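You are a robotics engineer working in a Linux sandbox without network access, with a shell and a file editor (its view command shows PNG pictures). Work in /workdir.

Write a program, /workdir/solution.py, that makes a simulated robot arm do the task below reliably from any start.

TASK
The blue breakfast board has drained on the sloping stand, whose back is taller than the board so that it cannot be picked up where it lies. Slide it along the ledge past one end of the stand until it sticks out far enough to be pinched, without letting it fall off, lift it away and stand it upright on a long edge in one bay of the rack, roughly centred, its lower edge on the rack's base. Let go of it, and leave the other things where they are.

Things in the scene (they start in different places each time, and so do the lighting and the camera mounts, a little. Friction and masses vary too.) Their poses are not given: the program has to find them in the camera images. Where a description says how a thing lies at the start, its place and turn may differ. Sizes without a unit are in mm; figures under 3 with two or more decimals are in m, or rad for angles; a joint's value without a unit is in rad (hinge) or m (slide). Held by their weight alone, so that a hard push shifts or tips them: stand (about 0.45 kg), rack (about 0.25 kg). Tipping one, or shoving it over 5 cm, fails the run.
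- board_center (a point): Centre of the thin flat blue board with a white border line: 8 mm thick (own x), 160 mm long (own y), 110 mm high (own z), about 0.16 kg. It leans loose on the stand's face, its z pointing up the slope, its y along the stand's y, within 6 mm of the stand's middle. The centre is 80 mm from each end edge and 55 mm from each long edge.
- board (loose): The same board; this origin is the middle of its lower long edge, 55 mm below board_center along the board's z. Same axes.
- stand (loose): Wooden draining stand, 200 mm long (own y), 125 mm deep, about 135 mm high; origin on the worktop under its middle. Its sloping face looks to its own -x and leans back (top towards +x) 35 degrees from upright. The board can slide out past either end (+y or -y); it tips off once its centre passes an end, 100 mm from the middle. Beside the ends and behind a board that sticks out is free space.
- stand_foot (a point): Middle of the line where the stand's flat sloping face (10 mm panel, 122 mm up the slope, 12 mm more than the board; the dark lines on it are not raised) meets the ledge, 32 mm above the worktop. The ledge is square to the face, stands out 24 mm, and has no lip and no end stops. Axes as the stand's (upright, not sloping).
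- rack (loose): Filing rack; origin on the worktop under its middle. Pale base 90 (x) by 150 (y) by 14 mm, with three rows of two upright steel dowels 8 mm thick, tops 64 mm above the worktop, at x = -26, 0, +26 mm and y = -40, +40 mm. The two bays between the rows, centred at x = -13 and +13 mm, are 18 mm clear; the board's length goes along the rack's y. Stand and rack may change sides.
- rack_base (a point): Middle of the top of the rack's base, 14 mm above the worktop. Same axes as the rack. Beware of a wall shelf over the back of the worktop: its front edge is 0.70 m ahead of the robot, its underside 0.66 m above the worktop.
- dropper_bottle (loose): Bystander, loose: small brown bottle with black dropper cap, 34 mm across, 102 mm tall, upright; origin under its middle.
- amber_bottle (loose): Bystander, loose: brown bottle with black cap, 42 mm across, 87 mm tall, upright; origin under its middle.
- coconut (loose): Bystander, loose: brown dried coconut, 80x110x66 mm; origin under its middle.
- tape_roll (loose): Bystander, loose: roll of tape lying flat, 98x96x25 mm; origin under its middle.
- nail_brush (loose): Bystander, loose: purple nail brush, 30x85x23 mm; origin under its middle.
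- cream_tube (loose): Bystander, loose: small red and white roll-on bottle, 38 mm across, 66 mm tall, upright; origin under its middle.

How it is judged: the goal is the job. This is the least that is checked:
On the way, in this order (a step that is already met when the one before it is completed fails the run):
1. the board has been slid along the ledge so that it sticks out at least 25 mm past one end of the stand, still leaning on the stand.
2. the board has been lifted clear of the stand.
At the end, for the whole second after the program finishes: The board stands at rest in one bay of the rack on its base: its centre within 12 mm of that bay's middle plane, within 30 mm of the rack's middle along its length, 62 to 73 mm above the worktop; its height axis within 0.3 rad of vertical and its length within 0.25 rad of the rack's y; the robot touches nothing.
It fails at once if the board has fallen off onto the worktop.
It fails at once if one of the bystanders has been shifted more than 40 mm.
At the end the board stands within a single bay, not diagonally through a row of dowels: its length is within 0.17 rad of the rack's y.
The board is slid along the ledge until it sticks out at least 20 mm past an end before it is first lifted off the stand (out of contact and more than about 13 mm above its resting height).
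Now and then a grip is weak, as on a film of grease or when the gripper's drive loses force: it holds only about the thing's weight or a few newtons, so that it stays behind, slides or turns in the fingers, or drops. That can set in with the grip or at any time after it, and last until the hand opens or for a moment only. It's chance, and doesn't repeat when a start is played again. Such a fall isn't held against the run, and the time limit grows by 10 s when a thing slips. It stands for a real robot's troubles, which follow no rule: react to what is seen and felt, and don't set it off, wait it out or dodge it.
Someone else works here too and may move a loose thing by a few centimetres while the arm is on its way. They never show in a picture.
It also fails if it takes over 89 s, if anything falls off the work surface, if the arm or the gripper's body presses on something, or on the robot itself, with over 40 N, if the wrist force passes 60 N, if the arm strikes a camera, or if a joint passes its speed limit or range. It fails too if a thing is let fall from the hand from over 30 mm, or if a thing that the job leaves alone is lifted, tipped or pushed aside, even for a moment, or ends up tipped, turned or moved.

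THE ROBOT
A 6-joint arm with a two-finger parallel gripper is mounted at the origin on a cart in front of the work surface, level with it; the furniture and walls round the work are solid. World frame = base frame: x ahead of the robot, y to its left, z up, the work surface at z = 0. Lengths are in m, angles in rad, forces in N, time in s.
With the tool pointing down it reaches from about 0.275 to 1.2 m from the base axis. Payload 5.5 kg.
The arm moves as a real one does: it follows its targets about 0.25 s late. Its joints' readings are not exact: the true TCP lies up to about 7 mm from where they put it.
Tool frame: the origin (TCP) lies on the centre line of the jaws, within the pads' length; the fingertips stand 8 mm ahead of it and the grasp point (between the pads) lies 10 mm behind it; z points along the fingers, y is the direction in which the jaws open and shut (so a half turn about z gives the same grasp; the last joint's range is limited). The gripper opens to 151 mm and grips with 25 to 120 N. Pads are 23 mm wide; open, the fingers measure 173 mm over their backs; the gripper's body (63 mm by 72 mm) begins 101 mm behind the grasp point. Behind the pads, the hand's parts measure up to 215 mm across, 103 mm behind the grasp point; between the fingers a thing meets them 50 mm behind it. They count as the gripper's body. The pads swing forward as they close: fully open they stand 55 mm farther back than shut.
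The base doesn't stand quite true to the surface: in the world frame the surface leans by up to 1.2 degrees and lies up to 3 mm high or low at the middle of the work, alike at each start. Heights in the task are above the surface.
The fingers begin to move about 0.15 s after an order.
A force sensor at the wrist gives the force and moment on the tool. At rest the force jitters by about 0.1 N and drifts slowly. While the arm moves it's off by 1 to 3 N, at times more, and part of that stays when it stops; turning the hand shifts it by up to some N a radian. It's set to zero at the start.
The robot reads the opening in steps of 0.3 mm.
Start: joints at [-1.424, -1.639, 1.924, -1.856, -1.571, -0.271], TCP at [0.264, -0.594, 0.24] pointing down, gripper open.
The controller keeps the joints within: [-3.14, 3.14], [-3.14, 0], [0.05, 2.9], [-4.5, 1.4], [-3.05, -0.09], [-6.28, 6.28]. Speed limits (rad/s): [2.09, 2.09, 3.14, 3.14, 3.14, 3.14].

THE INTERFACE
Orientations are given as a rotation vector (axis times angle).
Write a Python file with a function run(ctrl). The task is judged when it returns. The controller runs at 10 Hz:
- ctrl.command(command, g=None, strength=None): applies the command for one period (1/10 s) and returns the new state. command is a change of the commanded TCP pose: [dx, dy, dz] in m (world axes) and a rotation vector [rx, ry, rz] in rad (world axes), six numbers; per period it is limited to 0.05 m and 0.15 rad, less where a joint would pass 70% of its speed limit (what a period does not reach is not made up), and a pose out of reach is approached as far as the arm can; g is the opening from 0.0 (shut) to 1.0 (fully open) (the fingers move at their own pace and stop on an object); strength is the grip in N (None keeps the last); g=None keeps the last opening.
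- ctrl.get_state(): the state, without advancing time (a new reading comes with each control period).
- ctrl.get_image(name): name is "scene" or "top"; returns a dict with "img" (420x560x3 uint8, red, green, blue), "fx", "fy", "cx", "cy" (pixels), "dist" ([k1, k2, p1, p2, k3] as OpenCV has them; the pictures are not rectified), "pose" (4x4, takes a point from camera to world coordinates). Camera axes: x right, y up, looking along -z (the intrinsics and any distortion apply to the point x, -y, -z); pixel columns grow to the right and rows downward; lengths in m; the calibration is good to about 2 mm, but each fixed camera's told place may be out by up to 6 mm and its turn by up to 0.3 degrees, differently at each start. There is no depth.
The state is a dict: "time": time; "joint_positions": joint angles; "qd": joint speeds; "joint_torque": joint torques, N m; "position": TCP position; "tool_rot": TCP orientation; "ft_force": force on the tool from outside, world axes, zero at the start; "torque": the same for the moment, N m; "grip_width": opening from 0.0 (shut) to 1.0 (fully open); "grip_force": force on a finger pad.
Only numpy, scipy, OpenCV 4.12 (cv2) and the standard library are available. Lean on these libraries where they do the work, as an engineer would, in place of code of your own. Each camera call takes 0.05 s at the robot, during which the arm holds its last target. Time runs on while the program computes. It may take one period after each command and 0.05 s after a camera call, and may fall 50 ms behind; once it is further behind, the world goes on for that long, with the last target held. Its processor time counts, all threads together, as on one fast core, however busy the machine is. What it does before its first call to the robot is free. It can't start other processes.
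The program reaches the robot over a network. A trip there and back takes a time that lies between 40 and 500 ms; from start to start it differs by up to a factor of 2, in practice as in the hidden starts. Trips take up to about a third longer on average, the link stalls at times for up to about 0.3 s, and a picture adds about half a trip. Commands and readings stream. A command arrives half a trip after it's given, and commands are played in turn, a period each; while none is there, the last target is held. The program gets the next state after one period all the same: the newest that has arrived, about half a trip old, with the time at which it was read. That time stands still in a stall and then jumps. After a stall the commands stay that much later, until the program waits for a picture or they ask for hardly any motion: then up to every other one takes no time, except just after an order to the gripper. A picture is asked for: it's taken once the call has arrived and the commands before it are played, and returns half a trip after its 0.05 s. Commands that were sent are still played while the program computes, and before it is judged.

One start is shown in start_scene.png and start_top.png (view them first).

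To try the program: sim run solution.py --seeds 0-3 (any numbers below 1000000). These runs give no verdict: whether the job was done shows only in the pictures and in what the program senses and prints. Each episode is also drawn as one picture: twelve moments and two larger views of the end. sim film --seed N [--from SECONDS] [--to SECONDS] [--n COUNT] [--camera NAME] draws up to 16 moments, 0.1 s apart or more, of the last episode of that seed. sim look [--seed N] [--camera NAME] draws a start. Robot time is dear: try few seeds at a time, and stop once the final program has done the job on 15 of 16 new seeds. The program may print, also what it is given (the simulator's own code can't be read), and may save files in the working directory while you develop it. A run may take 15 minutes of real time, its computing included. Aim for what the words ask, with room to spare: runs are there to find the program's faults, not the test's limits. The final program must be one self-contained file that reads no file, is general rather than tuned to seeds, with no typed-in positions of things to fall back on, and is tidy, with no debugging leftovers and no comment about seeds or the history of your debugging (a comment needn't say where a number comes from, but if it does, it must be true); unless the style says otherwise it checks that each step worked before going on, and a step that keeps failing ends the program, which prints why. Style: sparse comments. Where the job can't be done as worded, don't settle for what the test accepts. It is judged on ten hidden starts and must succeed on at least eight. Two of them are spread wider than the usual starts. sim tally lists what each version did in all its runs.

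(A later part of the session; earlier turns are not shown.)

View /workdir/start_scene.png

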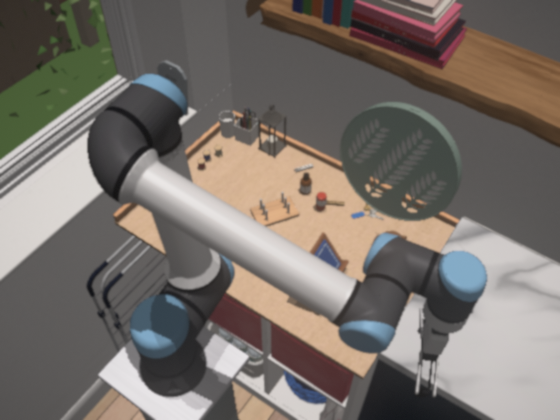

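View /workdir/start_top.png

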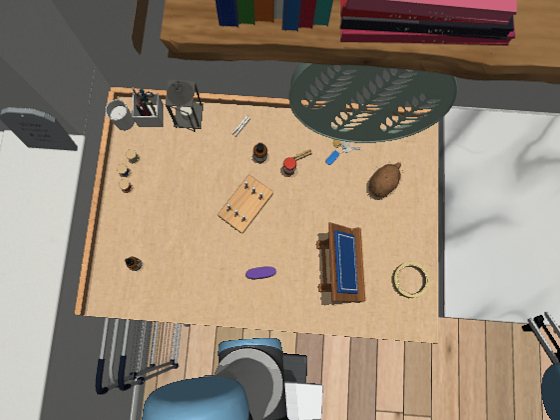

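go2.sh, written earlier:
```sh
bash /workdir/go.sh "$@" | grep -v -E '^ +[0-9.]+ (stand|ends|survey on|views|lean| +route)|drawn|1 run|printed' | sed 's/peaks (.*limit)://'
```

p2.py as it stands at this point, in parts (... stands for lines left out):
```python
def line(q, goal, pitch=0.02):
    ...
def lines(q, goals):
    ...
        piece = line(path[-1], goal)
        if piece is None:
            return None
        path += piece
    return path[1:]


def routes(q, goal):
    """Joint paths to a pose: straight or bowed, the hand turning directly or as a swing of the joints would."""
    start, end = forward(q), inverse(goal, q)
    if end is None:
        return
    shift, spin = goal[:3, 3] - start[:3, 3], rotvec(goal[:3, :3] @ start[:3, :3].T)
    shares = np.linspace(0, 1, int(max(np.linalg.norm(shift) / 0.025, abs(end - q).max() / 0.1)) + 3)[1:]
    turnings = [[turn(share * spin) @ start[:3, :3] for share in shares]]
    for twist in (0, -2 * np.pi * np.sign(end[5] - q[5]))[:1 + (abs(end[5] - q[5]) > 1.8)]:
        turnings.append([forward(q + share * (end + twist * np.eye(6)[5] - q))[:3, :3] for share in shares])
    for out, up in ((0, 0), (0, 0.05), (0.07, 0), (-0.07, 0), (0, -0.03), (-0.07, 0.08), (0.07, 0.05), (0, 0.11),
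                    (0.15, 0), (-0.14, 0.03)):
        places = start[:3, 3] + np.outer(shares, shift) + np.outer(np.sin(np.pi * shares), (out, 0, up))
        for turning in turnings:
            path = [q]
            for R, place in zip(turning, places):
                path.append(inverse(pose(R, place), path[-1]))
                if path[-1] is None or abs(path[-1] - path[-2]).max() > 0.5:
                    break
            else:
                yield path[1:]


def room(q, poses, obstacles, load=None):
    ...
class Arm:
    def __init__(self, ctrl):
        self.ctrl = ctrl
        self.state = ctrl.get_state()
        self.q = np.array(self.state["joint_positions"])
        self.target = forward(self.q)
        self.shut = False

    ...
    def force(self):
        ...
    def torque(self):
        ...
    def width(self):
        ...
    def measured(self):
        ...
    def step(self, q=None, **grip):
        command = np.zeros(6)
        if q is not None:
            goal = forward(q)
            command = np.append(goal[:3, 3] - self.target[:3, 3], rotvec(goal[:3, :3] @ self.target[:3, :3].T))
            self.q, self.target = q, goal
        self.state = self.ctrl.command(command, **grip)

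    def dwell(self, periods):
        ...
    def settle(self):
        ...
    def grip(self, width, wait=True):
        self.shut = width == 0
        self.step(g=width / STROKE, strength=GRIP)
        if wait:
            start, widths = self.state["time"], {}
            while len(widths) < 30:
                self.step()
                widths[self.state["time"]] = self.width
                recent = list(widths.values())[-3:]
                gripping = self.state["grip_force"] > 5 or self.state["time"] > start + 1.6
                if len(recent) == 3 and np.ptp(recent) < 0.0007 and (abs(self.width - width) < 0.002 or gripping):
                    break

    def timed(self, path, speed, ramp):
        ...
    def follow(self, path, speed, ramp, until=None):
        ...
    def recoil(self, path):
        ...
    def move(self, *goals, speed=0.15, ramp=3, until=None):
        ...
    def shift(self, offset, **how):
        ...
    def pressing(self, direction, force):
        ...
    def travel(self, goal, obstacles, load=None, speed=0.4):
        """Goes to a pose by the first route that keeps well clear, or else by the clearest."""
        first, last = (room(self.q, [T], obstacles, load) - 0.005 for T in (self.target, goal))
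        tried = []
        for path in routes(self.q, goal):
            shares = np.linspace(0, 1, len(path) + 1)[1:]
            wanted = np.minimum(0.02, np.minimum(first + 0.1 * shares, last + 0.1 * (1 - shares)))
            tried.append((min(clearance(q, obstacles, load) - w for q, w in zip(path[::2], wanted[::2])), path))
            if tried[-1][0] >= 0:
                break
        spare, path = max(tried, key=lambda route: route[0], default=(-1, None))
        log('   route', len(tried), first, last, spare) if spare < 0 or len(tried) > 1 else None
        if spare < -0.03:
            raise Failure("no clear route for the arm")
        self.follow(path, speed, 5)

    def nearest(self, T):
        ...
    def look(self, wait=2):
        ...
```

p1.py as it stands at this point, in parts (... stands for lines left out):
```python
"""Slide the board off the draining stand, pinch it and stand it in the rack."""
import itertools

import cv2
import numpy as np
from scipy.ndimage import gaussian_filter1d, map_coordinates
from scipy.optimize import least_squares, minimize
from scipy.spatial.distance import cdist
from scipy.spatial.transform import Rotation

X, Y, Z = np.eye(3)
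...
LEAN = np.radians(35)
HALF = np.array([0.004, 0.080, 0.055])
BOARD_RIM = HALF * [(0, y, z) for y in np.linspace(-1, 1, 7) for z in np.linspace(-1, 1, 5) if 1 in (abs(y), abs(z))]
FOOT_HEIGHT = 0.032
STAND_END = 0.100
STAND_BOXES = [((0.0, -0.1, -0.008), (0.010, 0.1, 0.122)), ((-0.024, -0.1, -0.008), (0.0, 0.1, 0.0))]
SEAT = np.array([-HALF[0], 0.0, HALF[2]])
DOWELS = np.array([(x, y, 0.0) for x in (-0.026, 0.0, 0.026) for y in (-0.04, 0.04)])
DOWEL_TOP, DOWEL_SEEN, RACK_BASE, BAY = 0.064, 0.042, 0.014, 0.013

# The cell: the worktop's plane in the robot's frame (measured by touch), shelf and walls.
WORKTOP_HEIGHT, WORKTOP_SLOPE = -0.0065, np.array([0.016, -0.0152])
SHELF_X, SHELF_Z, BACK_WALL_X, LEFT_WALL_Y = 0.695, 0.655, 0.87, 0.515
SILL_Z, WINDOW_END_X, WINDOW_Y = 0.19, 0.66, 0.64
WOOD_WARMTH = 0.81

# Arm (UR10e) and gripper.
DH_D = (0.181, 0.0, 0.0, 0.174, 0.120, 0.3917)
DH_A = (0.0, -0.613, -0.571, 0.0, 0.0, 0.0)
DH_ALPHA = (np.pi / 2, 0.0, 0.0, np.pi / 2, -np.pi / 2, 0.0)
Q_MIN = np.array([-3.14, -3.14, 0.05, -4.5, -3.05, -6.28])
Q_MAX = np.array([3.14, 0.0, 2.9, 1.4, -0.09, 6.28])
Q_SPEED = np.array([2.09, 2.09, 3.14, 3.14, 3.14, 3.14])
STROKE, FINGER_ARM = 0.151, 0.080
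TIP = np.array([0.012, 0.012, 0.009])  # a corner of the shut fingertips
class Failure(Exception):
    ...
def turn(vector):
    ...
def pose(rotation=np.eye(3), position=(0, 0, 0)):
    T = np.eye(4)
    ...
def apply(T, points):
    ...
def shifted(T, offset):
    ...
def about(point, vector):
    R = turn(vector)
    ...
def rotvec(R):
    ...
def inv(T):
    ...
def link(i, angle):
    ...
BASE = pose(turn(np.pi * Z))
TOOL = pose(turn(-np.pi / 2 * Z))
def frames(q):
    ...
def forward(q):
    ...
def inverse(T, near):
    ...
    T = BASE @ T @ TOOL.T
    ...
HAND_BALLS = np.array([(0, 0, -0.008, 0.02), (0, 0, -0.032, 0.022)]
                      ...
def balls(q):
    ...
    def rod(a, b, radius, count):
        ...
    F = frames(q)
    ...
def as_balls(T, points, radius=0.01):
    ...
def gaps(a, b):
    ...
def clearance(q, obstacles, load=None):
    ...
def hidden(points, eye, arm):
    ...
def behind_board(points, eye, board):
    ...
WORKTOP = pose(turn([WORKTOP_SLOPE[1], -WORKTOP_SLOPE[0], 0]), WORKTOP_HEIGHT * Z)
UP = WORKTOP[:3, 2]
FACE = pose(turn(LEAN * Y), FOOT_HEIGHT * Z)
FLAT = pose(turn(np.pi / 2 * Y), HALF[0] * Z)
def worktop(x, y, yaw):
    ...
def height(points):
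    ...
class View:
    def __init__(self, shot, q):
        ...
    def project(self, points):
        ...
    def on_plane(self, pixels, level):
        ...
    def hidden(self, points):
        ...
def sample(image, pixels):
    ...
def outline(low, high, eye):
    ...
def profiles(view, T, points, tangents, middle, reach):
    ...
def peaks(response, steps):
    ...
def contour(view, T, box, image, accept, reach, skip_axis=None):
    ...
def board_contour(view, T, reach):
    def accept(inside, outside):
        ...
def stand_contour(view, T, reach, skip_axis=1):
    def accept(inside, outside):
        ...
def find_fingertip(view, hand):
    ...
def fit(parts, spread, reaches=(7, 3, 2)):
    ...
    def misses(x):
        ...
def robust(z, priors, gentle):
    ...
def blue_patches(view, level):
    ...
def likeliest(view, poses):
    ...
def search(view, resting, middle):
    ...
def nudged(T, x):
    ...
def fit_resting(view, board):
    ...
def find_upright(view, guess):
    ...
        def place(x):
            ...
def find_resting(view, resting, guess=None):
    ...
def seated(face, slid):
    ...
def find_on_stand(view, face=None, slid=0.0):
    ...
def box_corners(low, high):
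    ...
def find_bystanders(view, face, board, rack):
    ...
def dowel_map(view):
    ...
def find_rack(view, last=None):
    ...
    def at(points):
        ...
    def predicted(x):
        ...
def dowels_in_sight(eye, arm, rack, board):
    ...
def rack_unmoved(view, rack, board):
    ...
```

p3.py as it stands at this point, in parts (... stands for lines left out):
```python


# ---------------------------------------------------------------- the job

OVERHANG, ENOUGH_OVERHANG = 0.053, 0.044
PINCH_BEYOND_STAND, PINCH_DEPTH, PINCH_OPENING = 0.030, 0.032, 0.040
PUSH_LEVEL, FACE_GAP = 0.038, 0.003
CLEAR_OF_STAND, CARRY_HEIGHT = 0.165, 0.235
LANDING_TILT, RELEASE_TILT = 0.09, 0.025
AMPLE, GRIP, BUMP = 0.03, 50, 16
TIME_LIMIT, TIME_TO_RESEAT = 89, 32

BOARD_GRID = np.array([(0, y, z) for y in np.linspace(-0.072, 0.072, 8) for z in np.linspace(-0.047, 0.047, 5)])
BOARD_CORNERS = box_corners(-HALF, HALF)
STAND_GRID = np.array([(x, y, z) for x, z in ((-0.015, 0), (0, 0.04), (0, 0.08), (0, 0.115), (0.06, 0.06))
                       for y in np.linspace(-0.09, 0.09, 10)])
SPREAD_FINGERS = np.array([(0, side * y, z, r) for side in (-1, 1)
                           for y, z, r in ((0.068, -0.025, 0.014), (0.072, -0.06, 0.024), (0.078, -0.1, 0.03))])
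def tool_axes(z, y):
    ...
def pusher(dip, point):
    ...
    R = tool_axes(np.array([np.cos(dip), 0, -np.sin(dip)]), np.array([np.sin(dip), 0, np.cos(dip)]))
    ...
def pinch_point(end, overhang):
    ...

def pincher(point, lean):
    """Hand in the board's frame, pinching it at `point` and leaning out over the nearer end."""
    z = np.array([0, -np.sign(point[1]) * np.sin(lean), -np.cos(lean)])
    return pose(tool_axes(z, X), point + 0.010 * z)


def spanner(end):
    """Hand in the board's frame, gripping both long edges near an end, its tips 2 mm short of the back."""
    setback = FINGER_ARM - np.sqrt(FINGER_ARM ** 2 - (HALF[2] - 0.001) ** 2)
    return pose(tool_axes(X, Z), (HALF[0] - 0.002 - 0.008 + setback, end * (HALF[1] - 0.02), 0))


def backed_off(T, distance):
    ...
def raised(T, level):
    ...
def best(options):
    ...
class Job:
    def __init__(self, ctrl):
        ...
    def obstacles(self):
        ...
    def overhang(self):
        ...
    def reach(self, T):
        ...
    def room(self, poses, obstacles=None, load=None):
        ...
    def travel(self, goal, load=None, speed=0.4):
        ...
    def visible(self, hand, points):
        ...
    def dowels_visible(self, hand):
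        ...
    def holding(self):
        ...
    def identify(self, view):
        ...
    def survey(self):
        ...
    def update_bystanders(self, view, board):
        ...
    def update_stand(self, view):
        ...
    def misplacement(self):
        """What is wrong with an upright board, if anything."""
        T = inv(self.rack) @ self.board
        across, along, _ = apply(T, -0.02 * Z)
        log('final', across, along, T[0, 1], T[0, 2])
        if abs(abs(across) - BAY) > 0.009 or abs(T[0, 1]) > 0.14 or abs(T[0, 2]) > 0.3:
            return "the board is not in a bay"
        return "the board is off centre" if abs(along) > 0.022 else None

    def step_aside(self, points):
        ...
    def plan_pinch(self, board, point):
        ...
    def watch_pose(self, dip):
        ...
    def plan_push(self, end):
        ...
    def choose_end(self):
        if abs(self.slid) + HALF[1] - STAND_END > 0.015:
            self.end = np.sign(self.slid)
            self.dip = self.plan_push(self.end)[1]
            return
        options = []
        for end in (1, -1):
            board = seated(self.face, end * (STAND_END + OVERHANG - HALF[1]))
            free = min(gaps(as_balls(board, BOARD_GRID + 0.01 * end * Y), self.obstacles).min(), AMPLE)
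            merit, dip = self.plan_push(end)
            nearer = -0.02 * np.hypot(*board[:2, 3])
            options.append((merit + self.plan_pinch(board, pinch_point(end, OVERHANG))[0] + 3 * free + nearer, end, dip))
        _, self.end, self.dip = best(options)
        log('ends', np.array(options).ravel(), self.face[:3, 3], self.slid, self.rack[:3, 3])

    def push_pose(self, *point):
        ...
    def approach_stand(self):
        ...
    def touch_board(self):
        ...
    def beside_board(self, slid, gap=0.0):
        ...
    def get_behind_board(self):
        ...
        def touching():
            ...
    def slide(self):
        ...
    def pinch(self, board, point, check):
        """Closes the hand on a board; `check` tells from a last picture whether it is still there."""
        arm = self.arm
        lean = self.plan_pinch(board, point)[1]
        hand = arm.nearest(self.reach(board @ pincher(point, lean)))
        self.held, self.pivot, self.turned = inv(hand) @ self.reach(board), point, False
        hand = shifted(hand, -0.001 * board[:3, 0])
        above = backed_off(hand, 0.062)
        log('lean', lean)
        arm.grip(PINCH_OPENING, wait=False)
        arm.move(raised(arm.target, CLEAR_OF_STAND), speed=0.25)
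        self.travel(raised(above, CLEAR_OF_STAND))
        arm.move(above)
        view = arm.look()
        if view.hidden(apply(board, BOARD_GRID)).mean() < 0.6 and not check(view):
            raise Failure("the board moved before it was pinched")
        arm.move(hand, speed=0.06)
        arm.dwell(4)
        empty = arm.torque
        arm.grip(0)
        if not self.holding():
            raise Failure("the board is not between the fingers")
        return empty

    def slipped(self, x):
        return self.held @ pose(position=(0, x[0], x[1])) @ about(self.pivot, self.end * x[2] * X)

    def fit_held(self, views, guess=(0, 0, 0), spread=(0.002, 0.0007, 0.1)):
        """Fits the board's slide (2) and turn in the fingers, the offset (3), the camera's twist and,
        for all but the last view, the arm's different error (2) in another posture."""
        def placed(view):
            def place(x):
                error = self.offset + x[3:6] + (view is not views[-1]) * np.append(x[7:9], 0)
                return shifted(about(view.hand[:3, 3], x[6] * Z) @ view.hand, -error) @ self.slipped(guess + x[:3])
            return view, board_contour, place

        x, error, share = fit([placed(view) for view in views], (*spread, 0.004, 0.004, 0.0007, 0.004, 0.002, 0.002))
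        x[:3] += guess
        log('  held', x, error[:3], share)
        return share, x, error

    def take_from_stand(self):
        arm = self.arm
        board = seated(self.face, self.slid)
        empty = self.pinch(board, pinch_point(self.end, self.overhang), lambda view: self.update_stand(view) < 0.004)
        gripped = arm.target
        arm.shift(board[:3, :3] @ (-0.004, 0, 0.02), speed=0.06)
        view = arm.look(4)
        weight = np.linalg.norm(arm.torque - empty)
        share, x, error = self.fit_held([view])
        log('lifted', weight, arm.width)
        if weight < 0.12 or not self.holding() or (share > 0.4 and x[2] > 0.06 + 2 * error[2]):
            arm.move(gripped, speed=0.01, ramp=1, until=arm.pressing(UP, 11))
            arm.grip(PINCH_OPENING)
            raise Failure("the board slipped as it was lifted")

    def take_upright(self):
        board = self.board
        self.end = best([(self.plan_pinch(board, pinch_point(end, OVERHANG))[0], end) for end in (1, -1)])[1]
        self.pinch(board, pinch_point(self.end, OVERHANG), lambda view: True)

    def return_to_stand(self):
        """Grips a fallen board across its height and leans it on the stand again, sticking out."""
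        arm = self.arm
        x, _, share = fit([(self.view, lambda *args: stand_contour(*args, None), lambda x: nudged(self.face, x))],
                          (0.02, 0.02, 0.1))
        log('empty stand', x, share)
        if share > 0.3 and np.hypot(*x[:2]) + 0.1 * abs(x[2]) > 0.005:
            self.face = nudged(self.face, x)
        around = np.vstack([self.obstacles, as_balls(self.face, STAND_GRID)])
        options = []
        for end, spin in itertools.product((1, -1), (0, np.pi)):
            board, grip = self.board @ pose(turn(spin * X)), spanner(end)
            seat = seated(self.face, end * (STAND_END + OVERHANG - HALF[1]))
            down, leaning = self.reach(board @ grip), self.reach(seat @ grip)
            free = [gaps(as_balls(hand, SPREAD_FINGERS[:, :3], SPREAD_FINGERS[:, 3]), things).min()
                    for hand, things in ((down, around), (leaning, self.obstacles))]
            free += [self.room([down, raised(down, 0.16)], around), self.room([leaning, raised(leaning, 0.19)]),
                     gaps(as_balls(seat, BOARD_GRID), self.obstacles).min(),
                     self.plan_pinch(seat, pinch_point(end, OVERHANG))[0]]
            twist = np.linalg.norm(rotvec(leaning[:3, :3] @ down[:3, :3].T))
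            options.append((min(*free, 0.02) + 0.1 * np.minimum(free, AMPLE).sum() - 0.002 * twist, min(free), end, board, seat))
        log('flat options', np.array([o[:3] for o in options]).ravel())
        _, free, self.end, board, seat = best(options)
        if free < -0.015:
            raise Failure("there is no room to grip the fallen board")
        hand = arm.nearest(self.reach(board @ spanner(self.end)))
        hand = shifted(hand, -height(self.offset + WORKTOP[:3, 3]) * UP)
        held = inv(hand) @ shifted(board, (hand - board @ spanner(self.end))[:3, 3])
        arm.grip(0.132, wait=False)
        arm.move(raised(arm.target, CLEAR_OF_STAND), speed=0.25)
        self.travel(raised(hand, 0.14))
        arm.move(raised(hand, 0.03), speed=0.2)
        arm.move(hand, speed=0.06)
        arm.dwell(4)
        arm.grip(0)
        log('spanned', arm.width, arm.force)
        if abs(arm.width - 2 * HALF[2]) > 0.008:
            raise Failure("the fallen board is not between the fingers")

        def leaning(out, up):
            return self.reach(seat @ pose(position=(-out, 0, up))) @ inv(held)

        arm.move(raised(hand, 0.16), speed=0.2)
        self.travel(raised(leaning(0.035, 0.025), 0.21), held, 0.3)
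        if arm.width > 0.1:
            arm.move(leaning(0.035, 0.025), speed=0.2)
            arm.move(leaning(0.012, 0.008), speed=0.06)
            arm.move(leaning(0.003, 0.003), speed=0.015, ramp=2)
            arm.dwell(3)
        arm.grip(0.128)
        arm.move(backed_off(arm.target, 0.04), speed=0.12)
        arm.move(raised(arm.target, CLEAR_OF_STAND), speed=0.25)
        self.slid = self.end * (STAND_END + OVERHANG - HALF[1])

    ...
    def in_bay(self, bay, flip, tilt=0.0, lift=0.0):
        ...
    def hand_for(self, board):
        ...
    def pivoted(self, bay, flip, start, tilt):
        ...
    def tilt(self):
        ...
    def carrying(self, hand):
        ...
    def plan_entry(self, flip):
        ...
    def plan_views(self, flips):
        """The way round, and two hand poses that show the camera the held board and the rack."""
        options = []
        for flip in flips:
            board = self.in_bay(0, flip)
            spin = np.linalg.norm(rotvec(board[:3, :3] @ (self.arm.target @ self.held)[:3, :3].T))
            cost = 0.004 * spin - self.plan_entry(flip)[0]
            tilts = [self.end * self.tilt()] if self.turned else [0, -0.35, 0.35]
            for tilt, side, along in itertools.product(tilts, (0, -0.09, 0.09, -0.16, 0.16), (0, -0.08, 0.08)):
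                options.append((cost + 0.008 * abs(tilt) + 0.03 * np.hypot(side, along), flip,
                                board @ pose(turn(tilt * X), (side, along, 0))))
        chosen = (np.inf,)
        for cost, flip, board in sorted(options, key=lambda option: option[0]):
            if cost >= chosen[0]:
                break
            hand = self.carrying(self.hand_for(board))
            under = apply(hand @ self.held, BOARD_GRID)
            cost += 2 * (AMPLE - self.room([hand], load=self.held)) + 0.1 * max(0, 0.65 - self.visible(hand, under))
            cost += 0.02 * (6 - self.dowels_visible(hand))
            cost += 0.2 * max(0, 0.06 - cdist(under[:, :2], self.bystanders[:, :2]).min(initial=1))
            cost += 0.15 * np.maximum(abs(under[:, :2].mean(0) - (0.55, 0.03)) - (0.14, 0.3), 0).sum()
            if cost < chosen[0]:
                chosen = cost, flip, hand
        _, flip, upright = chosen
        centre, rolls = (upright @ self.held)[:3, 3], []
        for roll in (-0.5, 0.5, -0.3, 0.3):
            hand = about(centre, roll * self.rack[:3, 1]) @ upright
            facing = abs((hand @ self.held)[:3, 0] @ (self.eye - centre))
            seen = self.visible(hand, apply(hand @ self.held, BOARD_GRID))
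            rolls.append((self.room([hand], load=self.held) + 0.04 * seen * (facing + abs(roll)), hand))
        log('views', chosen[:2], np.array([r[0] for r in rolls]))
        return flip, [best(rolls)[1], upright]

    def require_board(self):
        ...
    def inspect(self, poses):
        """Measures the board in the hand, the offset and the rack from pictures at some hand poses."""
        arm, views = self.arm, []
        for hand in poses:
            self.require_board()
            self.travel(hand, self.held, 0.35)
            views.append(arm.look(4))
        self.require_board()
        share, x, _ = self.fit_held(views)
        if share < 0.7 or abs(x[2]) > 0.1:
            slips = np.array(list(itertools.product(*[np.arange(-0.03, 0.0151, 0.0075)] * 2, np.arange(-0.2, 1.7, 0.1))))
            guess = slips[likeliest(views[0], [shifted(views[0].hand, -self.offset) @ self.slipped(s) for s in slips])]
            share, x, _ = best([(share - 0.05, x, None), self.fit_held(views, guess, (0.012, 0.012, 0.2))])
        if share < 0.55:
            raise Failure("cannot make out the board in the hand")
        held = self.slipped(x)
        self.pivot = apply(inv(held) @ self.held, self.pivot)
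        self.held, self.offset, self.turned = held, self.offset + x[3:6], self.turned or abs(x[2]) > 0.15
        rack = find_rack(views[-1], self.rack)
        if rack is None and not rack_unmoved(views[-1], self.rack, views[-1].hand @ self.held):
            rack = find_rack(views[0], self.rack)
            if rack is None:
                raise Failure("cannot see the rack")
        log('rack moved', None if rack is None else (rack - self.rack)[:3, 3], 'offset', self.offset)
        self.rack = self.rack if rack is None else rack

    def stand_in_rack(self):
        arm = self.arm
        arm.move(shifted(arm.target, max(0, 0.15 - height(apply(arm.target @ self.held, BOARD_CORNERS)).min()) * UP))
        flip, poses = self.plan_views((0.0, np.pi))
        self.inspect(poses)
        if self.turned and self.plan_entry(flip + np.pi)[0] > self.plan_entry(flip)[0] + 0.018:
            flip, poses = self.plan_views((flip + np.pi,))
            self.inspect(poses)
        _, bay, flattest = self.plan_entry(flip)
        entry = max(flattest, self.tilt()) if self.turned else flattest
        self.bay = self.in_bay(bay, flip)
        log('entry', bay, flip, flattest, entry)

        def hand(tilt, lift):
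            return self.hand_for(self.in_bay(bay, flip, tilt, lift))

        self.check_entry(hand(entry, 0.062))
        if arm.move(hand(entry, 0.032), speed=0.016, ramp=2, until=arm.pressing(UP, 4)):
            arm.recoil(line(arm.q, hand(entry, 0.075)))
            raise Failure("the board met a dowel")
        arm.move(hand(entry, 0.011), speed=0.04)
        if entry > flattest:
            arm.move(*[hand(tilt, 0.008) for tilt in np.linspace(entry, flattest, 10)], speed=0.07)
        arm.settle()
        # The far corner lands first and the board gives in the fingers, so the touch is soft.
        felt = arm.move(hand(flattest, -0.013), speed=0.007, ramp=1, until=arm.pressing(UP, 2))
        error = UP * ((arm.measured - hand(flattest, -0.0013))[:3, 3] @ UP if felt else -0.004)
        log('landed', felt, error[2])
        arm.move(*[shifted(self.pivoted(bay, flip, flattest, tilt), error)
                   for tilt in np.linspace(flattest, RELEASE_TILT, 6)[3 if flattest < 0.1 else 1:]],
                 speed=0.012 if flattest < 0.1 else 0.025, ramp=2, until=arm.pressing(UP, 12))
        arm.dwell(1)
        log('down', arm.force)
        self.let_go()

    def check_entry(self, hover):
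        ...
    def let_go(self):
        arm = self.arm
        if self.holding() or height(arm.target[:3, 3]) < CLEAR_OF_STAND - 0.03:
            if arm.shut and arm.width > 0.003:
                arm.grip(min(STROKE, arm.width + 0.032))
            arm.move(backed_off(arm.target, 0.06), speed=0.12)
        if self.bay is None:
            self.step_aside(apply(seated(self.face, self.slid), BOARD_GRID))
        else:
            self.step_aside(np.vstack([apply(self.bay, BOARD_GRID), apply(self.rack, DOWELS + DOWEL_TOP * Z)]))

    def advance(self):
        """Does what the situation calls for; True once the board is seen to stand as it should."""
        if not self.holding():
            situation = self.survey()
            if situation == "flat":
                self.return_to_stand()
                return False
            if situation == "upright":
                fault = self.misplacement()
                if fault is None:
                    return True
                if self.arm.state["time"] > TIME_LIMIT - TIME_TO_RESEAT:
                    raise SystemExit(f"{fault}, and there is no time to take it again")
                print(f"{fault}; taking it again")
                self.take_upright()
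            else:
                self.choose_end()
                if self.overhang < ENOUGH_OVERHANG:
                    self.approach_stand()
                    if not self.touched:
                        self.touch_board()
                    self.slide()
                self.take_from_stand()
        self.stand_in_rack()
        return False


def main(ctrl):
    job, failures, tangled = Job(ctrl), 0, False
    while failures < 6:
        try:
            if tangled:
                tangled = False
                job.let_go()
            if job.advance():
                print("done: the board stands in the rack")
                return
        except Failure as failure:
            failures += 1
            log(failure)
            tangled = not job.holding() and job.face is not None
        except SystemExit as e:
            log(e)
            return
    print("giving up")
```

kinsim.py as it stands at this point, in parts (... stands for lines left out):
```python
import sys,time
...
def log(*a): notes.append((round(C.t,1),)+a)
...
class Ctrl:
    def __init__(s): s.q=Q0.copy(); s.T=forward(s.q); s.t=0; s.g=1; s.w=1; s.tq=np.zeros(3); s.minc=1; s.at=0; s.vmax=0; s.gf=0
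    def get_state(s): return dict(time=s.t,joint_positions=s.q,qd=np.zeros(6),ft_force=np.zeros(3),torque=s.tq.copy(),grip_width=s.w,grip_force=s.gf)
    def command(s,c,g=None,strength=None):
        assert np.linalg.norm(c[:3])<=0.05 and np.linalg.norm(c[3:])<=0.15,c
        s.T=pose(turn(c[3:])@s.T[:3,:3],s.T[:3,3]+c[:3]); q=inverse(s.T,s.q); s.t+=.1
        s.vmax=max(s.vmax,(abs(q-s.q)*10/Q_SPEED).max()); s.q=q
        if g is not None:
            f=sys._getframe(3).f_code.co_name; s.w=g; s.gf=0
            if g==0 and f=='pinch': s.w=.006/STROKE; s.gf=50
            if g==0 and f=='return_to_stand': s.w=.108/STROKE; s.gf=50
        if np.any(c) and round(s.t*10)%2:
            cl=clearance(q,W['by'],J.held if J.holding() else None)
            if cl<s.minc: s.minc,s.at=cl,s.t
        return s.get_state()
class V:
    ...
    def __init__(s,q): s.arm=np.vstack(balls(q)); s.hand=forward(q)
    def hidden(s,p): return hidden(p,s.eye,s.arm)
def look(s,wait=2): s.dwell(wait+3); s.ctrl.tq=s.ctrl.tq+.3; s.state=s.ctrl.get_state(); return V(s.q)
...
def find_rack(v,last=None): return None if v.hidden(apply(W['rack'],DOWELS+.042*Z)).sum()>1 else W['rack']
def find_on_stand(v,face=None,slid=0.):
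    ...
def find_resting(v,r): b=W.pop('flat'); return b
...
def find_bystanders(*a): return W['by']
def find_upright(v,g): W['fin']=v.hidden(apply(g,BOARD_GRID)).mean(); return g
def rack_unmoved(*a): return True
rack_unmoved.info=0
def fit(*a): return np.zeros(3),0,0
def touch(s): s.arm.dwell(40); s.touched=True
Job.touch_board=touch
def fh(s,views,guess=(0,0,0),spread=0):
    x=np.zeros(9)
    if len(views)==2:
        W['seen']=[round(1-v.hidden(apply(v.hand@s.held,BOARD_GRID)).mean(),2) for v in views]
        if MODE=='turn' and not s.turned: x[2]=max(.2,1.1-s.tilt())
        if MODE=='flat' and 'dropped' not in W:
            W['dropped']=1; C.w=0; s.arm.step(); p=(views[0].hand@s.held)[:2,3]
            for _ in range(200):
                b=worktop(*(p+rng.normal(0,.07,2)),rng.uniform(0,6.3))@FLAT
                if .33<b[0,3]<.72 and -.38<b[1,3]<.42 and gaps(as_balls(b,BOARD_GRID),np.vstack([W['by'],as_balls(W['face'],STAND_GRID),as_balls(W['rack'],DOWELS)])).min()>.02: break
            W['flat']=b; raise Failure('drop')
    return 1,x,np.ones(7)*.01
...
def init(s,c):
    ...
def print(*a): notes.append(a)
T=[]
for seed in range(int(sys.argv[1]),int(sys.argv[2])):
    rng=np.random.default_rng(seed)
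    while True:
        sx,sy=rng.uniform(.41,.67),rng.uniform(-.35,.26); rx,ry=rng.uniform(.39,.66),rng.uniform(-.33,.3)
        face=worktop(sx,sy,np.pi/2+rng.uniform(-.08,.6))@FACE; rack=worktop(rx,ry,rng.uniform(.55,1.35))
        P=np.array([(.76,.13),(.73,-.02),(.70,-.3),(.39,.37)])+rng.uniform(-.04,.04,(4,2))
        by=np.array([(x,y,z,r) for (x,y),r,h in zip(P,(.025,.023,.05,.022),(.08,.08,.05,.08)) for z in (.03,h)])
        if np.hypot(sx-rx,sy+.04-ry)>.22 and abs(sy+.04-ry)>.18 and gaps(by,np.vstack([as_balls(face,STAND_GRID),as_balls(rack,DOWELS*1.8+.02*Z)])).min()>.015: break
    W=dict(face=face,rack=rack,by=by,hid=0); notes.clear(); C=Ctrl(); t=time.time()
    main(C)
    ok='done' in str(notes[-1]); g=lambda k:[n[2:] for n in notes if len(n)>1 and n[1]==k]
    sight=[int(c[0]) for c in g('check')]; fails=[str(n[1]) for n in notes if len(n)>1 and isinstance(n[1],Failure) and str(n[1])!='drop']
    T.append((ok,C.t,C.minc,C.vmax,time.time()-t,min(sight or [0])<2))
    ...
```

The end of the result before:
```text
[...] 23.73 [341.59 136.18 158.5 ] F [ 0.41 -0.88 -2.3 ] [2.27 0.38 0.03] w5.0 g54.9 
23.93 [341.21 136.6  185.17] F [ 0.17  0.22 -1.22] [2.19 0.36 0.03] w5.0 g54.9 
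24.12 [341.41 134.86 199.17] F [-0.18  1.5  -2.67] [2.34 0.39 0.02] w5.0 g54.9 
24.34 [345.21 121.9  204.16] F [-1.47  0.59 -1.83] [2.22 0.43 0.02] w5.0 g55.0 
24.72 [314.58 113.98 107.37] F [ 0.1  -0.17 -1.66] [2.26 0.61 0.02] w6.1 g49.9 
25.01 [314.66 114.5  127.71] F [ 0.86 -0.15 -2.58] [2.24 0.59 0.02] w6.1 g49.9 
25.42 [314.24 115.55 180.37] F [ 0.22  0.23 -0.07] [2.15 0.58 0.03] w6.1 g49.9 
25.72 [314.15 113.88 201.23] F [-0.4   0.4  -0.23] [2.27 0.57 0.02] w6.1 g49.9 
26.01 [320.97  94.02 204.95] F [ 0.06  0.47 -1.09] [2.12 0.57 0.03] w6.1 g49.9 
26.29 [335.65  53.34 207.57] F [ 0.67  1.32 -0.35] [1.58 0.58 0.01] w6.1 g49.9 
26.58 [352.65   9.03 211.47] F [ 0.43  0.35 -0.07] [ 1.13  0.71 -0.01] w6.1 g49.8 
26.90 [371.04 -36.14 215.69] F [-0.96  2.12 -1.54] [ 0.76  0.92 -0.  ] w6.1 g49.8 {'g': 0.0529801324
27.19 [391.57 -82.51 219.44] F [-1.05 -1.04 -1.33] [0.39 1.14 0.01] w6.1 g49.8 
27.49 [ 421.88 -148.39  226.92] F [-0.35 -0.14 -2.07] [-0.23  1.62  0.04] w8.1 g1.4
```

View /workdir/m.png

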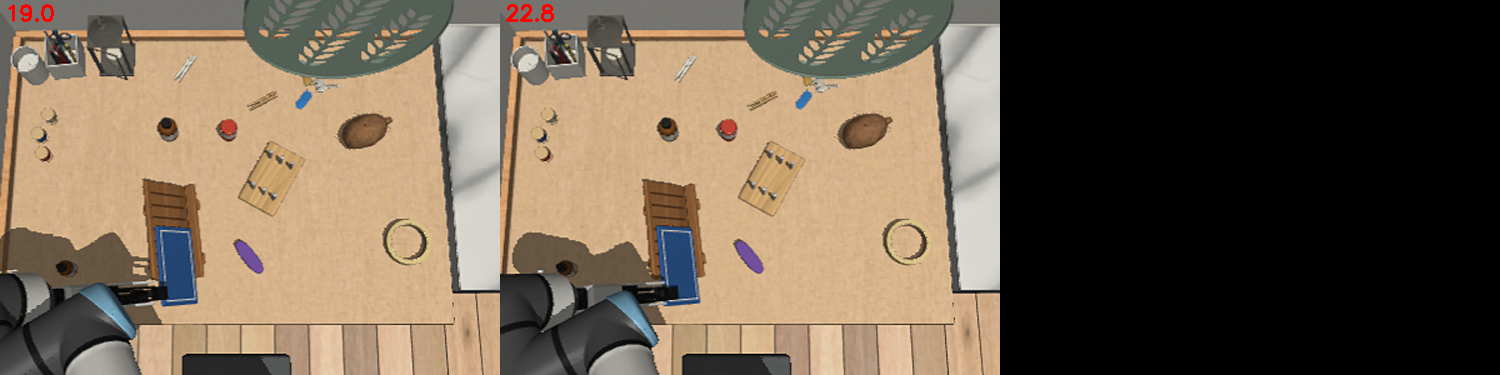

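```bash
cd /workdir; python3 - <<'E'
s=open('p2.py').read()
s=s.replace('''def routes(q, goal):
''','''def routes(q, goal, bow):
''').replace("np.outer(np.sin(np.pi * shares), (out, 0, up))","np.outer(np.sin(np.pi * shares), (bow + out, 0, up))")
s=s.replace("        for path in routes(self.q, goal):\n","""        # A carried board is kept over the middle of the worktop, in case it drops.
        middle = MID_WORKTOP[0] if load is None else ((self.target + goal) @ load)[0, 3] / 2
        bow = np.clip(MID_WORKTOP[0] - middle, 0, 0.25 * np.linalg.norm((goal - self.target)[:3, 3]))
        for path in routes(self.q, goal, bow):
""")
s=s.replace('''        self.state = self.ctrl.command(command, **grip)
''','''        self.state = self.ctrl.command(command, **grip)
        self.weakest = min(self.weakest, self.state["grip_force"])
''').replace("        self.shut = False\n","        self.shut, self.weakest = False, 0.0\n")
s=s.replace('''                gripping = self.state["grip_force"] > 5 or''','''                gripping = self.state["grip_force"] > 0.8 * GRIP or''')
s=s.replace('''(abs(self.width - width) < 0.002 or gripping):
                    break
''','''(abs(self.width - width) < 0.002 or gripping):
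                    break
            self.weakest = self.state["grip_force"]
''')
open('p2.py','w').write(s)
s=open('p1.py').read()
s=s.replace("SHELF_X, SHELF_Z,","MID_WORKTOP = np.array([0.54, 0.03])\nSHELF_X, SHELF_Z,",1)
open('p1.py','w').write(s)
s=open('p3.py').read()
s=s.replace("AMPLE, GRIP, BUMP = 0.03, 50, 16","AMPLE, GRIP, BUMP = 0.03, 40, 16")
s=s.replace("cost += 0.15 * np.maximum(abs(under[:, :2].mean(0) - (0.55, 0.03)) - (0.14, 0.3), 0).sum()","cost += 0.15 * np.maximum(abs(under[:, :2].mean(0) - MID_WORKTOP) - (0.08, 0.28), 0).sum()")
s=s.replace('''            nearer = -0.02 * np.hypot(*board[:2, 3])
            options.append((merit + self.plan_pinch(board, pinch_point(end, OVERHANG))[0] + 3 * free + nearer, end, dip))
''','''            merit += 3 * free - 0.08 * abs(board[0, 3] - MID_WORKTOP[0] + 0.04)
            options.append((merit + self.plan_pinch(board, pinch_point(end, OVERHANG))[0], end, dip))
''')
s=s.replace("def fit_held(self, views, guess=(0, 0, 0), spread=(0.002, 0.0007, 0.1)):","def fit_held(self, views, guess=(0, 0, 0), spread=(0.002, 0.0007, 0.1), astray=0.004):").replace("(*spread, 0.004, 0.004, 0.0007","(*spread, astray, astray, 0.0007")
a=s.index("        gripped = arm.target\n"); b=s.index("    def take_upright")
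s=s[:a]+'''        lift = board[:3, :3] @ (-0.004, 0, 0.02)
        arm.shift(lift, speed=0.06)
        view = arm.look(4)
        share, x, error = best([self.fit_held([view], (0, slide, 0), (0.002, 0.01, 0.1), 0.0015) for slide in (0, -0.015)])
        log('lifted', np.linalg.norm(arm.torque - empty), arm.width, arm.weakest)
        seen = share > 0.4 and (x[2] > 0.05 + 2 * error[2] or x[1] < -0.004 - 1.5 * error[1])
        if seen or self.grip_changed() or np.linalg.norm(arm.torque - empty) < 0.12:
            risen = np.clip(0.018 + x[1], 0, 0.018)
            arm.shift(-lift * risen / 0.02, speed=0.01, ramp=1, until=arm.pressing(UP, 9))
            arm.grip(PINCH_OPENING)
            raise Failure("the grip was weak as the board was lifted")

    def grip_changed(self):
        return self.arm.weakest < 0.5 * GRIP or abs(self.arm.width - self.pinched_width) > 0.0007

'''+s[b:]
s=s.replace('''            raise Failure("the board is not between the fingers")
        return empty''','''            raise Failure("the board is not between the fingers")
        self.pinched_width = arm.width
        return empty''')
a=s.index("        if share < 0.7 or abs(x[2]) > 0.1:"); b=s.index("        if share < 0.55:")
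s=s[:a]+'''        if share < 0.7 or abs(x[2]) > 0.1 or np.hypot(*x[7:9]) > 0.0045 or self.grip_changed():
            slides = np.arange(-0.04, 0.0151, 0.008)
            slips = np.array(list(itertools.product(slides, slides, np.arange(-0.2, 1.7, 0.1))))
            guess = slips[likeliest(views[0], [shifted(views[0].hand, -self.offset) @ self.slipped(s) for s in slips])]
            share, x, _ = best([self.fit_held(views, start, (0.012, 0.012, 0.2)) for start in (guess, x[:3])])
'''+s[b:]
s=s.replace('''        if arm.move(hand(entry, 0.032), speed=0.016, ramp=2, until=arm.pressing(UP, 4)):
            arm.recoil(line(arm.q, hand(entry, 0.075)))
            raise Failure("the board met a dowel")
        arm.move(hand(entry, 0.011), speed=0.04)
''','''        if arm.move(hand(entry, 0.011), speed=0.02, ramp=2, until=arm.pressing(UP, 4)):
            arm.recoil(line(arm.q, hand(entry, 0.075)))
            raise Failure("the board met the rack too early")
''')
# flat grip
s=s.replace('''    setback = FINGER_ARM - np.sqrt(FINGER_ARM ** 2 - (HALF[2] - 0.001) ** 2)
    return pose(tool_axes(X, Z), (HALF[0] - 0.002 - 0.008 + setback, end * (HALF[1] - 0.02), 0))
''','''    return pose(tool_axes(X, Z), (HALF[0] - 0.002 - 0.008 + setback(SPAN), end * (HALF[1] - 0.02), 0))
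''').replace('''def spanner(end):''','''def setback(width):
    return FINGER_ARM - np.sqrt(FINGER_ARM ** 2 - (width / 2) ** 2)


def spanner(end):''').replace("PUSH_LEVEL, FACE_GAP =","SPAN, SPAN_OPENING = 2 * HALF[2] - 0.002, 0.130\nPUSH_LEVEL, FACE_GAP =")
s=s.replace('''        arm.move(hand, speed=0.06)
        arm.dwell(4)
        arm.grip(0)
        log('spanned\'''','''        # The hand rises as the fingers close, so that their tips skim level over the worktop.
        widths = np.linspace(SPAN_OPENING, SPAN, 10)
        skim = [backed_off(hand, setback(SPAN) - setback(width) + 0.0005 * (width > SPAN)) for width in widths]
        arm.move(skim[0], speed=0.05)
        arm.dwell(5)
        for goal, width in zip(skim[1:], widths):
            arm.step(inverse(goal, arm.q), g=width / STROKE)
        arm.step(g=widths[-1] / STROKE)
        arm.dwell(2)
        arm.grip(0)
        log('spanned\'''').replace("arm.grip(0.132, wait=False)","arm.grip(SPAN_OPENING, wait=False)").replace("arm.grip(0.128)","arm.grip(SPAN_OPENING)").replace("abs(arm.width - 2 * HALF[2]) > 0.008","abs(arm.width - SPAN) > 0.008")
open('p3.py','w').write(s)
s=open('kinsim.py').read()
s=s.replace("spread=0):","spread=0,astray=0):").replace("        if np.any(c) and","        if J.holding(): W.setdefault('bx',[]).append((s.T@J.held)[0,3])\n        if np.any(c) and").replace("min(sight or [0])<2))","min(sight or [0])<2,J.end>0,(np.array(W['bx'])<.42).sum()/10,len(W['bx'])/10))")
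open('kinsim.py','w').write(s)
E
python3 - <<'E'
import pickle,glob,numpy as np
for f in sorted(glob.glob('/workdir/d/r*.pkl')):
    rows,_=pickle.load(open(f,'rb')); w=[(round(s['time'],1),round(s['grip_force'],1)) for s,c,k in rows if .004<s['grip_width']*.151<.009 and s['grip_force']<30]
    if len(w)>3: print(f,w[0],w[-1],len(w))
E
export OMP_NUM_THREADS=1; for i in 0 1 2 3; do python3 kinsim.py $((i*40)) $((i*40+40)) > k$i.txt 2>&1 & done; wait; cat k?.txt
```

```text
/workdir/d/r1.pkl (22.6, 6.4) (26.1, 5.6) 31
/workdir/d/r14.pkl (21.6, 9.4) (32.9, 0.0) 33
/workdir/d/r17.pkl (22.6, 0.7) (27.9, 0.0) 8
21 True stand 0.63 0.08 rack 0.45 -0.21 t 39 clear -0.003@10.3 v 0.44 end 1 lean [(0.0,)] sight [4] [0.8  0.68] 0.2 0.0 [-0.013  0.     0.09   0.09 ] []
mean [ 1.    39.82   0.041  0.513  0.975  0.     0.525  1.31  17.345] max [ 1.    41.2    0.089  0.544  1.55   0.     1.     9.9   18.3  ] min [ 1.    38.6   -0.003  0.412  0.675  0.     0.     0.    16.2  ]
52 True stand 0.57 0.00 rack 0.53 -0.33 t 39 clear -0.000@9.5 v 0.54 end 1 lean [(0.0,)] sight [4] [0.85 0.72] 0.02 0.0 [-0.013  0.     0.09   0.09 ] []
mean [ 1.    39.71   0.041  0.512  0.956  0.     0.575  3.022 17.258] max [ 1.    40.8    0.091  0.548  1.502  0.     1.    10.3   18.3  ] min [ 1.    38.8   -0.     0.41   0.664  0.     0.     0.    16.3  ]
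98 True stand 0.66 0.17 rack 0.41 -0.15 t 39 clear -0.002@9.9 v 0.54 end 1 lean [(0.0,)] sight [4] [0.82 0.72] 0.18 0.0 [-0.013  0.     0.09   0.09 ] []
112 True stand 0.67 0.25 rack 0.60 -0.17 t 40 clear 0.014@10.3 v 0.54 end 1 lean [(0.0,)] sight [4] [0.85 0.68] 0.5 0.0 [-0.013  0.     0.09   0.09 ] []
mean [ 1.    39.618  0.035  0.516  0.896  0.     0.7    1.193 17.075] max [ 1.    40.6    0.078  0.549  1.254  0.     1.    11.3   18.4  ] min [ 1.    38.3   -0.002  0.403  0.667  0.     0.     0.    16.4  ]
121 True stand 0.62 0.01 rack 0.58 -0.17 t 39 clear -0.000@9.7 v 0.43 end 1 lean [(0.0,)] sight [4] [0.75 0.7 ] 0.02 0.0 [-0.013  0.     0.09   0.09 ] []
147 True stand 0.67 0.26 rack 0.51 -0.09 t 40 clear 0.011@10.3 v 0.49 end 1 lean [(0.0,)] sight [4] [0.8  0.72] 0.48 0.0 [-0.013  0.     0.09   0.09 ] []
mean [ 1.    39.57   0.04   0.502  0.979  0.     0.6    1.1   17.107] max [ 1.    41.     0.089  0.55   1.563  0.     1.     9.8   18.2  ] min [ 1.    38.5   -0.     0.407  0.668  0.     0.     0.    16.3  ]
```

```bash
cd /workdir; python3 - <<'E'
s=open('p3.py').read()
s=s.replace("TIME_LIMIT, TIME_TO_RESEAT = 89, 32\n","")
s=s.replace('''        self.pinched_width = arm.width
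''','''        self.pinched_width = arm.width
        if self.grip_changed():
            arm.grip(PINCH_OPENING)
            raise Failure("the grip was weak")
''')
s=s.replace('''        arm.move(shifted(arm.target, max(0, 0.15 - height(apply(arm.target @ self.held, BOARD_CORNERS)).min()) * UP))
''','''        levels = [raised(arm.target, level) for level in CARRY_HEIGHT - np.arange(0, 0.09, 0.02)]
        arm.move(next((T for T in levels if self.room([T], self.bystanders[:0]) > 0.005), levels[-1]), speed=0.18)
''')
s=s.replace("abs(along) > 0.022","abs(along) > 0.024")
s=s.replace('''        if self.holding() or height(arm.target[:3, 3]) < CLEAR_OF_STAND - 0.03:
            if arm.shut and arm.width > 0.003:
                arm.grip(min(STROKE, arm.width + 0.032))
            arm.move(backed_off(arm.target, 0.06), speed=0.12)
''','''        low = height(arm.target[:3, 3]) < CLEAR_OF_STAND - 0.03
        if arm.shut and arm.width > 0.003:
            arm.grip(min(STROKE, arm.width + 0.032))
        if low:
            arm.move(backed_off(arm.target, 0.06), speed=0.12)
''')
a=s.index("    def advance(self):")
s=s[:a]+'''    def advance(self):
        """Does what the situation calls for; True once the board is seen to stand as it should."""
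        if not self.holding():
            situation = self.survey()
            if situation == "flat":
                print("the board lies on the worktop; leaning it on the stand again")
                self.return_to_stand()
                return False
            if situation == "upright":
                fault = self.misplacement()
                if fault is None:
                    return True
                print(f"{fault}; taking it again")
                self.take_upright()
            else:
                self.choose_end()
                if self.overhang < ENOUGH_OVERHANG:
                    self.approach_stand()
                    if not self.touched:
                        self.touch_board()
                    self.slide()
                self.take_from_stand()
        self.stand_in_rack()
        return False


def main(ctrl):
    job, failures, withdraw = Job(ctrl), Counter(), False
    for _ in range(ROUNDS):
        try:
            if withdraw:
                job.let_go()
            withdraw = False
            if job.advance():
                print("done: the board stands in the rack")
                return
        except Failure as failure:
            print(f"{job.arm.state['time']:.1f} s: {failure}")
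            failures[str(failure)] += 1
            aloft = job.arm.shut and job.arm.width > 0.1 and height(job.arm.target[:3, 3]) > 0.02
            if aloft or failures[str(failure)] == TRIES:
                print(f"stopped: {failure}")
                return
            withdraw = not withdraw and not job.holding() and job.face is not None
    print("stopped: the board still does not stand in the rack")
'''
s=s.replace("AMPLE, GRIP, BUMP = 0.03, 40, 16\n","AMPLE, GRIP, BUMP = 0.03, 40, 16\nTRIES, ROUNDS = 4, 12\n")
open('p3.py','w').write(s)
s=open('p1.py').read().replace("import itertools\n","import itertools\nfrom collections import Counter\n");open('p1.py','w').write(s)
E
export OMP_NUM_THREADS=1; for i in 0 1; do python3 kinsim.py $((i*40)) $((i*40+40)) > k$i.txt 2>&1 & done;  python3 kinsim.py 0 25 turn > k2.txt 2>&1 & python3 kinsim.py 0 25 flat > k3.txt 2>&1 & wait; cat k?.txt | cut -c1-220; unset OMP_NUM_THREADS
f(){ echo "$2" > inj.txt; echo "== $2"; bash go2.sh $1 | grep -v -E 'overhang|offset \[.*\] -?0' | cut -c1-170; }; f 3 "('blip',4,0.8,7.92)"; f 4 "('weak',4,99,7.88)"; f 5 "('drop',4.5,0.5,20)"
```

```text
21 True stand 0.63 0.08 rack 0.45 -0.21 t 39 clear -0.003@10.3 v 0.44 end 1 lean [(0.0,)] sight [4] [0.8  0.68] 0.2 0.0 [-0.013  0.     0.09   0.09 ] []
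mean [ 1.    39.813  0.041  0.514  1.091  0.     0.525  1.31  17.338] max [ 1.    41.2    0.089  0.544  1.82   0.     1.     9.9   18.3  ] min [ 1.    38.5   -0.003  0.435  0.643  0.     0.     0.    16.2  ]
52 True stand 0.57 0.00 rack 0.53 -0.33 t 39 clear -0.000@9.5 v 0.54 end 1 lean [(0.0,)] sight [4] [0.85 0.72] 0.02 0.0 [-0.013  0.     0.09   0.09 ] []
mean [ 1.    39.71   0.041  0.511  1.027  0.     0.575  3.022 17.258] max [ 1.    40.8    0.091  0.548  1.567  0.     1.    10.3   18.3  ] min [ 1.    38.8   -0.     0.41   0.637  0.     0.     0.    16.3  ]
Traceback (most recent call last):
  File "/workdir/kinsim.py", line 73, in <module>
    main(C)
    ~~~~^^^
  File "<string>", line 1367, in main
  File "<string>", line 1356, in advance
  File "<string>", line 1266, in stand_in_rack
  File "<string>", line 1246, in inspect
  File "<string>", line 361, in likeliest
AttributeError: 'V' object has no attribute 'project'
2 False stand 0.44 -0.29 rack 0.44 0.23 t 58 clear -0.023@44.3 v 0.53 end 1.0 lean [(0.0,), (0.0,), (0.0,), (0.0,), (0.0,)] sight [] [0.85 0.78] 0.1 None [] []
8 True stand 0.43 0.02 rack 0.51 -0.25 t 66 clear 0.038@31.5 v 0.54 end -1.0 lean [(0.0,), (0.0,)] sight [0] [0.78 0.7 ] 0.05 0.0 [-0.013  3.142  0.09   0.09 ] []
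21 True stand 0.63 0.08 rack 0.45 -0.21 t 65 clear -0.003@10.3 v 0.44 end 1.0 lean [(0.0,), (0.0,)] sight [4] [0.8  0.68] 0.2 0.0 [-0.013  0.     0.09   0.09 ] []
mean [ 0.96  66.308  0.031  0.519  1.806  0.08   0.76   1.948 23.756] max [ 1.    70.1    0.085  0.546  3.23   1.     1.    12.8   26.9  ] min [ 0.    52.8   -0.023  0.436  1.159  0.     0.     0.     7.5  ]
== ('blip',4,0.8,7.92)
seed 3: ran (86.13 s, 0.91 s of it while the program computed)
   {'wrist_N': 21.05, 'joint_speed': 0.54}; upsets: ['rack was moved 25 mm at 2.6 s']
    26.2   held [ 0.     -0.0003  0.0085  0.     -0.0004  0.0001  0.0011  0.      0.    ] [0.0018 0.0031 0.0107] 1.0
    26.2   held [-0.     -0.001   0.0081  0.0001 -0.0009  0.0001  0.0011  0.      0.    ] [0.0018 0.0031 0.0107] 1.0
    26.2 lifted 0.4296 0.0064 41.1552
    28.7 INJECT
    29.4 END INJECT
    31.7   held [0. 0. 0. 0. 0. 0. 0. 0. 0.] [0.002  0.0007 0.1   ] 0.0
    31.8   held [ 0.0116 -0.0074  1.585  -0.001  -0.0056  0.0001 -0.0014 -0.0002  0.0017] [0.0055 0.0063 0.0083] 0.9739
    31.8   held [0. 0. 0. 0. 0. 0. 0. 0. 0.] [0.012 0.012 0.2  ] 0.0
    31.8 rack moved [-0.0129  0.0215 -0.0005] offset [0.0031 0.0019 0.    ]
    31.9 entry -0.013 0.0 0.99 1.235
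    34.2 check 6 True [0.2514 0.2545 0.264  0.2559 0.2662 0.267 ]
    34.2   held [-0.0001  0.     -0.0009 -0.0004  0.002   0.     -0.0011  0.      0.    ] [0.0028 0.001  0.0095] 1.0
    42.4 landed True -0.0045
    43.5 s: the hand bumped into something
    48.1   held [-0.     -0.      0.0025  0.0013  0.0013  0.0001  0.0004 -0.0011 -0.0007] [0.0026 0.001  0.0092] 0.9933
    48.1   held [-0.     -0.0011  0.0021  0.0005  0.0014  0.0001  0.0003 -0.0013 -0.0009] [0.0057 0.0054 0.0093] 0.9933
    48.1   held [-0.     -0.0011  0.0021  0.0005  0.0014  0.0001  0.0003 -0.0013 -0.0009] [0.0057 0.0054 0.0093] 0.9933
    48.2 rack moved [ 0. -0.  0.] offset [0.0035 0.0033 0.0001]
    48.3 entry -0.013 0.0 0.99 0.9921
    51.0 check 6 True [0.2583 0.2618 0.265  0.2566 0.2673 0.2667]
    51.0   held [-0.0003 -0.     -0.0003  0.0001  0.0006  0.0001 -0.0007  0.      0.    ] [0.0028 0.001  0.0104] 1.0
    58.4 landed True -0.0052
    58.9 down [-3.5665  1.5233 16.6417]
    61.1 survey upright [ 0.5188 -0.0723  0.0719] 1.0 0.9832
    61.1 final -0.0127 0.0374 0.0134 0.0051
    the board is off centre; taking it again
    71.1   held [ 0.0006 -0.0002  0.0081 -0.0008 -0.0006  0.0001  0.0017 -0.0002  0.0033] [0.0025 0.001  0.0099] 0.9889
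    71.1 rack moved [-0.0001 -0.     -0.    ] offset [0.0028 0.0028 0.0002]
    71.2 entry -0.013 0.0 0.09 0.09
    73.8 check 4 True [0.2673 0.263  0.2707 0.2685]
    73.8   held [-0.0002 -0.0001 -0.0048 -0.0013 -0.0014  0.      0.0002  0.      0.    ] [0.0026 0.001  0.0164] 1.0
    80.8 landed True -0.0016
    81.7 down [ 0.6815 -0.3522  1.9821]
    84.6 survey upright [ 0.5557 -0.0837  0.0727] 1.0 0.9832
    84.6 final -0.013 -0.0014 -0.0005 0.0093
    done: the board stands in the rack
== ('weak',4,99,7.88)
seed 4: ran (49.25 s, 0.59 s of it while the program computed)
   {'wrist_N': 3.4, 'joint_speed': 0.52}
    24.7   held [ 0.0001 -0.001   0.0061  0.0002 -0.0008  0.0001  0.0012  0.      0.    ] [0.0018 0.0033 0.0114] 1.0
    24.7   held [ 0.0001 -0.0017  0.0057  0.0002 -0.0012  0.0001  0.0012  0.      0.    ] [0.0018 0.0033 0.0114] 1.0
    24.7 lifted 0.3225 0.0064 39.9307
    27.1 INJECT
    30.3   held [ 0.0007  0.     -0.1074 -0.0032 -0.0073  0.      0.0001  0.0006 -0.0004] [0.0026 0.001  0.0852] 0.0734
    30.4   held [ 0.0169 -0.0046  1.1053 -0.0027 -0.0043  0.0001 -0.0016  0.001   0.0019] [0.0054 0.0059 0.012 ] 0.9779
    30.4   held [ 0.0156 -0.019   0.1161 -0.0037 -0.0052  0.     -0.0005 -0.0005 -0.0009] [0.0072 0.0072 0.0649] 0.0751
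    30.4 rack moved [-0.0002  0.0002 -0.    ] offset [ 0.0061 -0.0022  0.0002]
    30.5 entry -0.013 0.0 0.54 0.7553
    32.2 check 5 True [0.3139 0.3162 0.3161 0.2833 0.2733]
    40.7 landed True -0.0082
    44.4 down [ 0.1175  0.6241 -0.3289]
    47.8 survey upright [ 0.4552 -0.1256  0.0717] 1.0 1.0
    47.8 final -0.0135 0.0168 0.0051 0.004
    done: the board stands in the rack
== ('drop',4.5,0.5,20)
seed 5: ran (72.09 s, 1.04 s of it while the program computed)
   {'wrist_N': 13.37, 'joint_speed': 0.51}
    25.2   held [ 0.0002  0.002   0.0061  0.0005 -0.001   0.0002 -0.0002  0.      0.    ] [0.0018 0.0043 0.012 ] 1.0
    25.2   held [ 0.0001  0.0006  0.0056  0.0007 -0.0015  0.0002 -0.0001  0.      0.    ] [0.0018 0.0043 0.012 ] 1.0
    25.2 lifted 0.3634 0.0064 39.2456
    28.5 INJECT
    28.6 END INJECT
    30.3 s: the board slipped out of the hand
    31.9 survey flat [0.4096 0.0909 0.0027] None 1.0
    the board lies on the worktop; leaning it on the stand again
    31.9 empty stand [ 0.0012  0.001  -0.0028] 0.6
    32.0 flat options [ 0.0358  0.03    1.      0.0317  0.0205  1.     -0.0357 -0.0336 -1.     -0.0379 -0.0336 -1.    ]
    37.8 spanned 0.1087 [ 0.2927 -0.7565 -1.0289]
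    52.5   held [ 0.0002  0.0023  0.0058  0.0005 -0.0008  0.0001 -0.0005  0.      0.    ] [0.0018 0.0043 0.0137] 1.0
    52.5   held [ 0.0001  0.0009  0.0054  0.0006 -0.0014  0.0001 -0.0004  0.      0.    ] [0.0018 0.0043 0.0136] 1.0
    52.5 lifted 0.4143 0.0064 39.2649
    57.6   held [ 0.0005 -0.0002 -0.0025 -0.0008  0.0005  0.0002 -0.0019 -0.0027  0.0034] [0.0025 0.001  0.0095] 1.0
    57.6 rack moved [-0.0002 -0.0002 -0.    ] offset [0.0027 0.0016 0.0003]
    57.6 entry -0.013 0.0 0.09 0.09
    60.3 check 2 True [0.228  0.2347]
    66.7 landed True 0.0024
    67.6 down [ 1.3219 -1.0483  3.2598]
    70.6 survey upright [0.5755 0.1414 0.0696] 0.9667 1.0
    70.6 final -0.0136 0.0002 0.0015 0.0098
    done: the board stands in the rack
```

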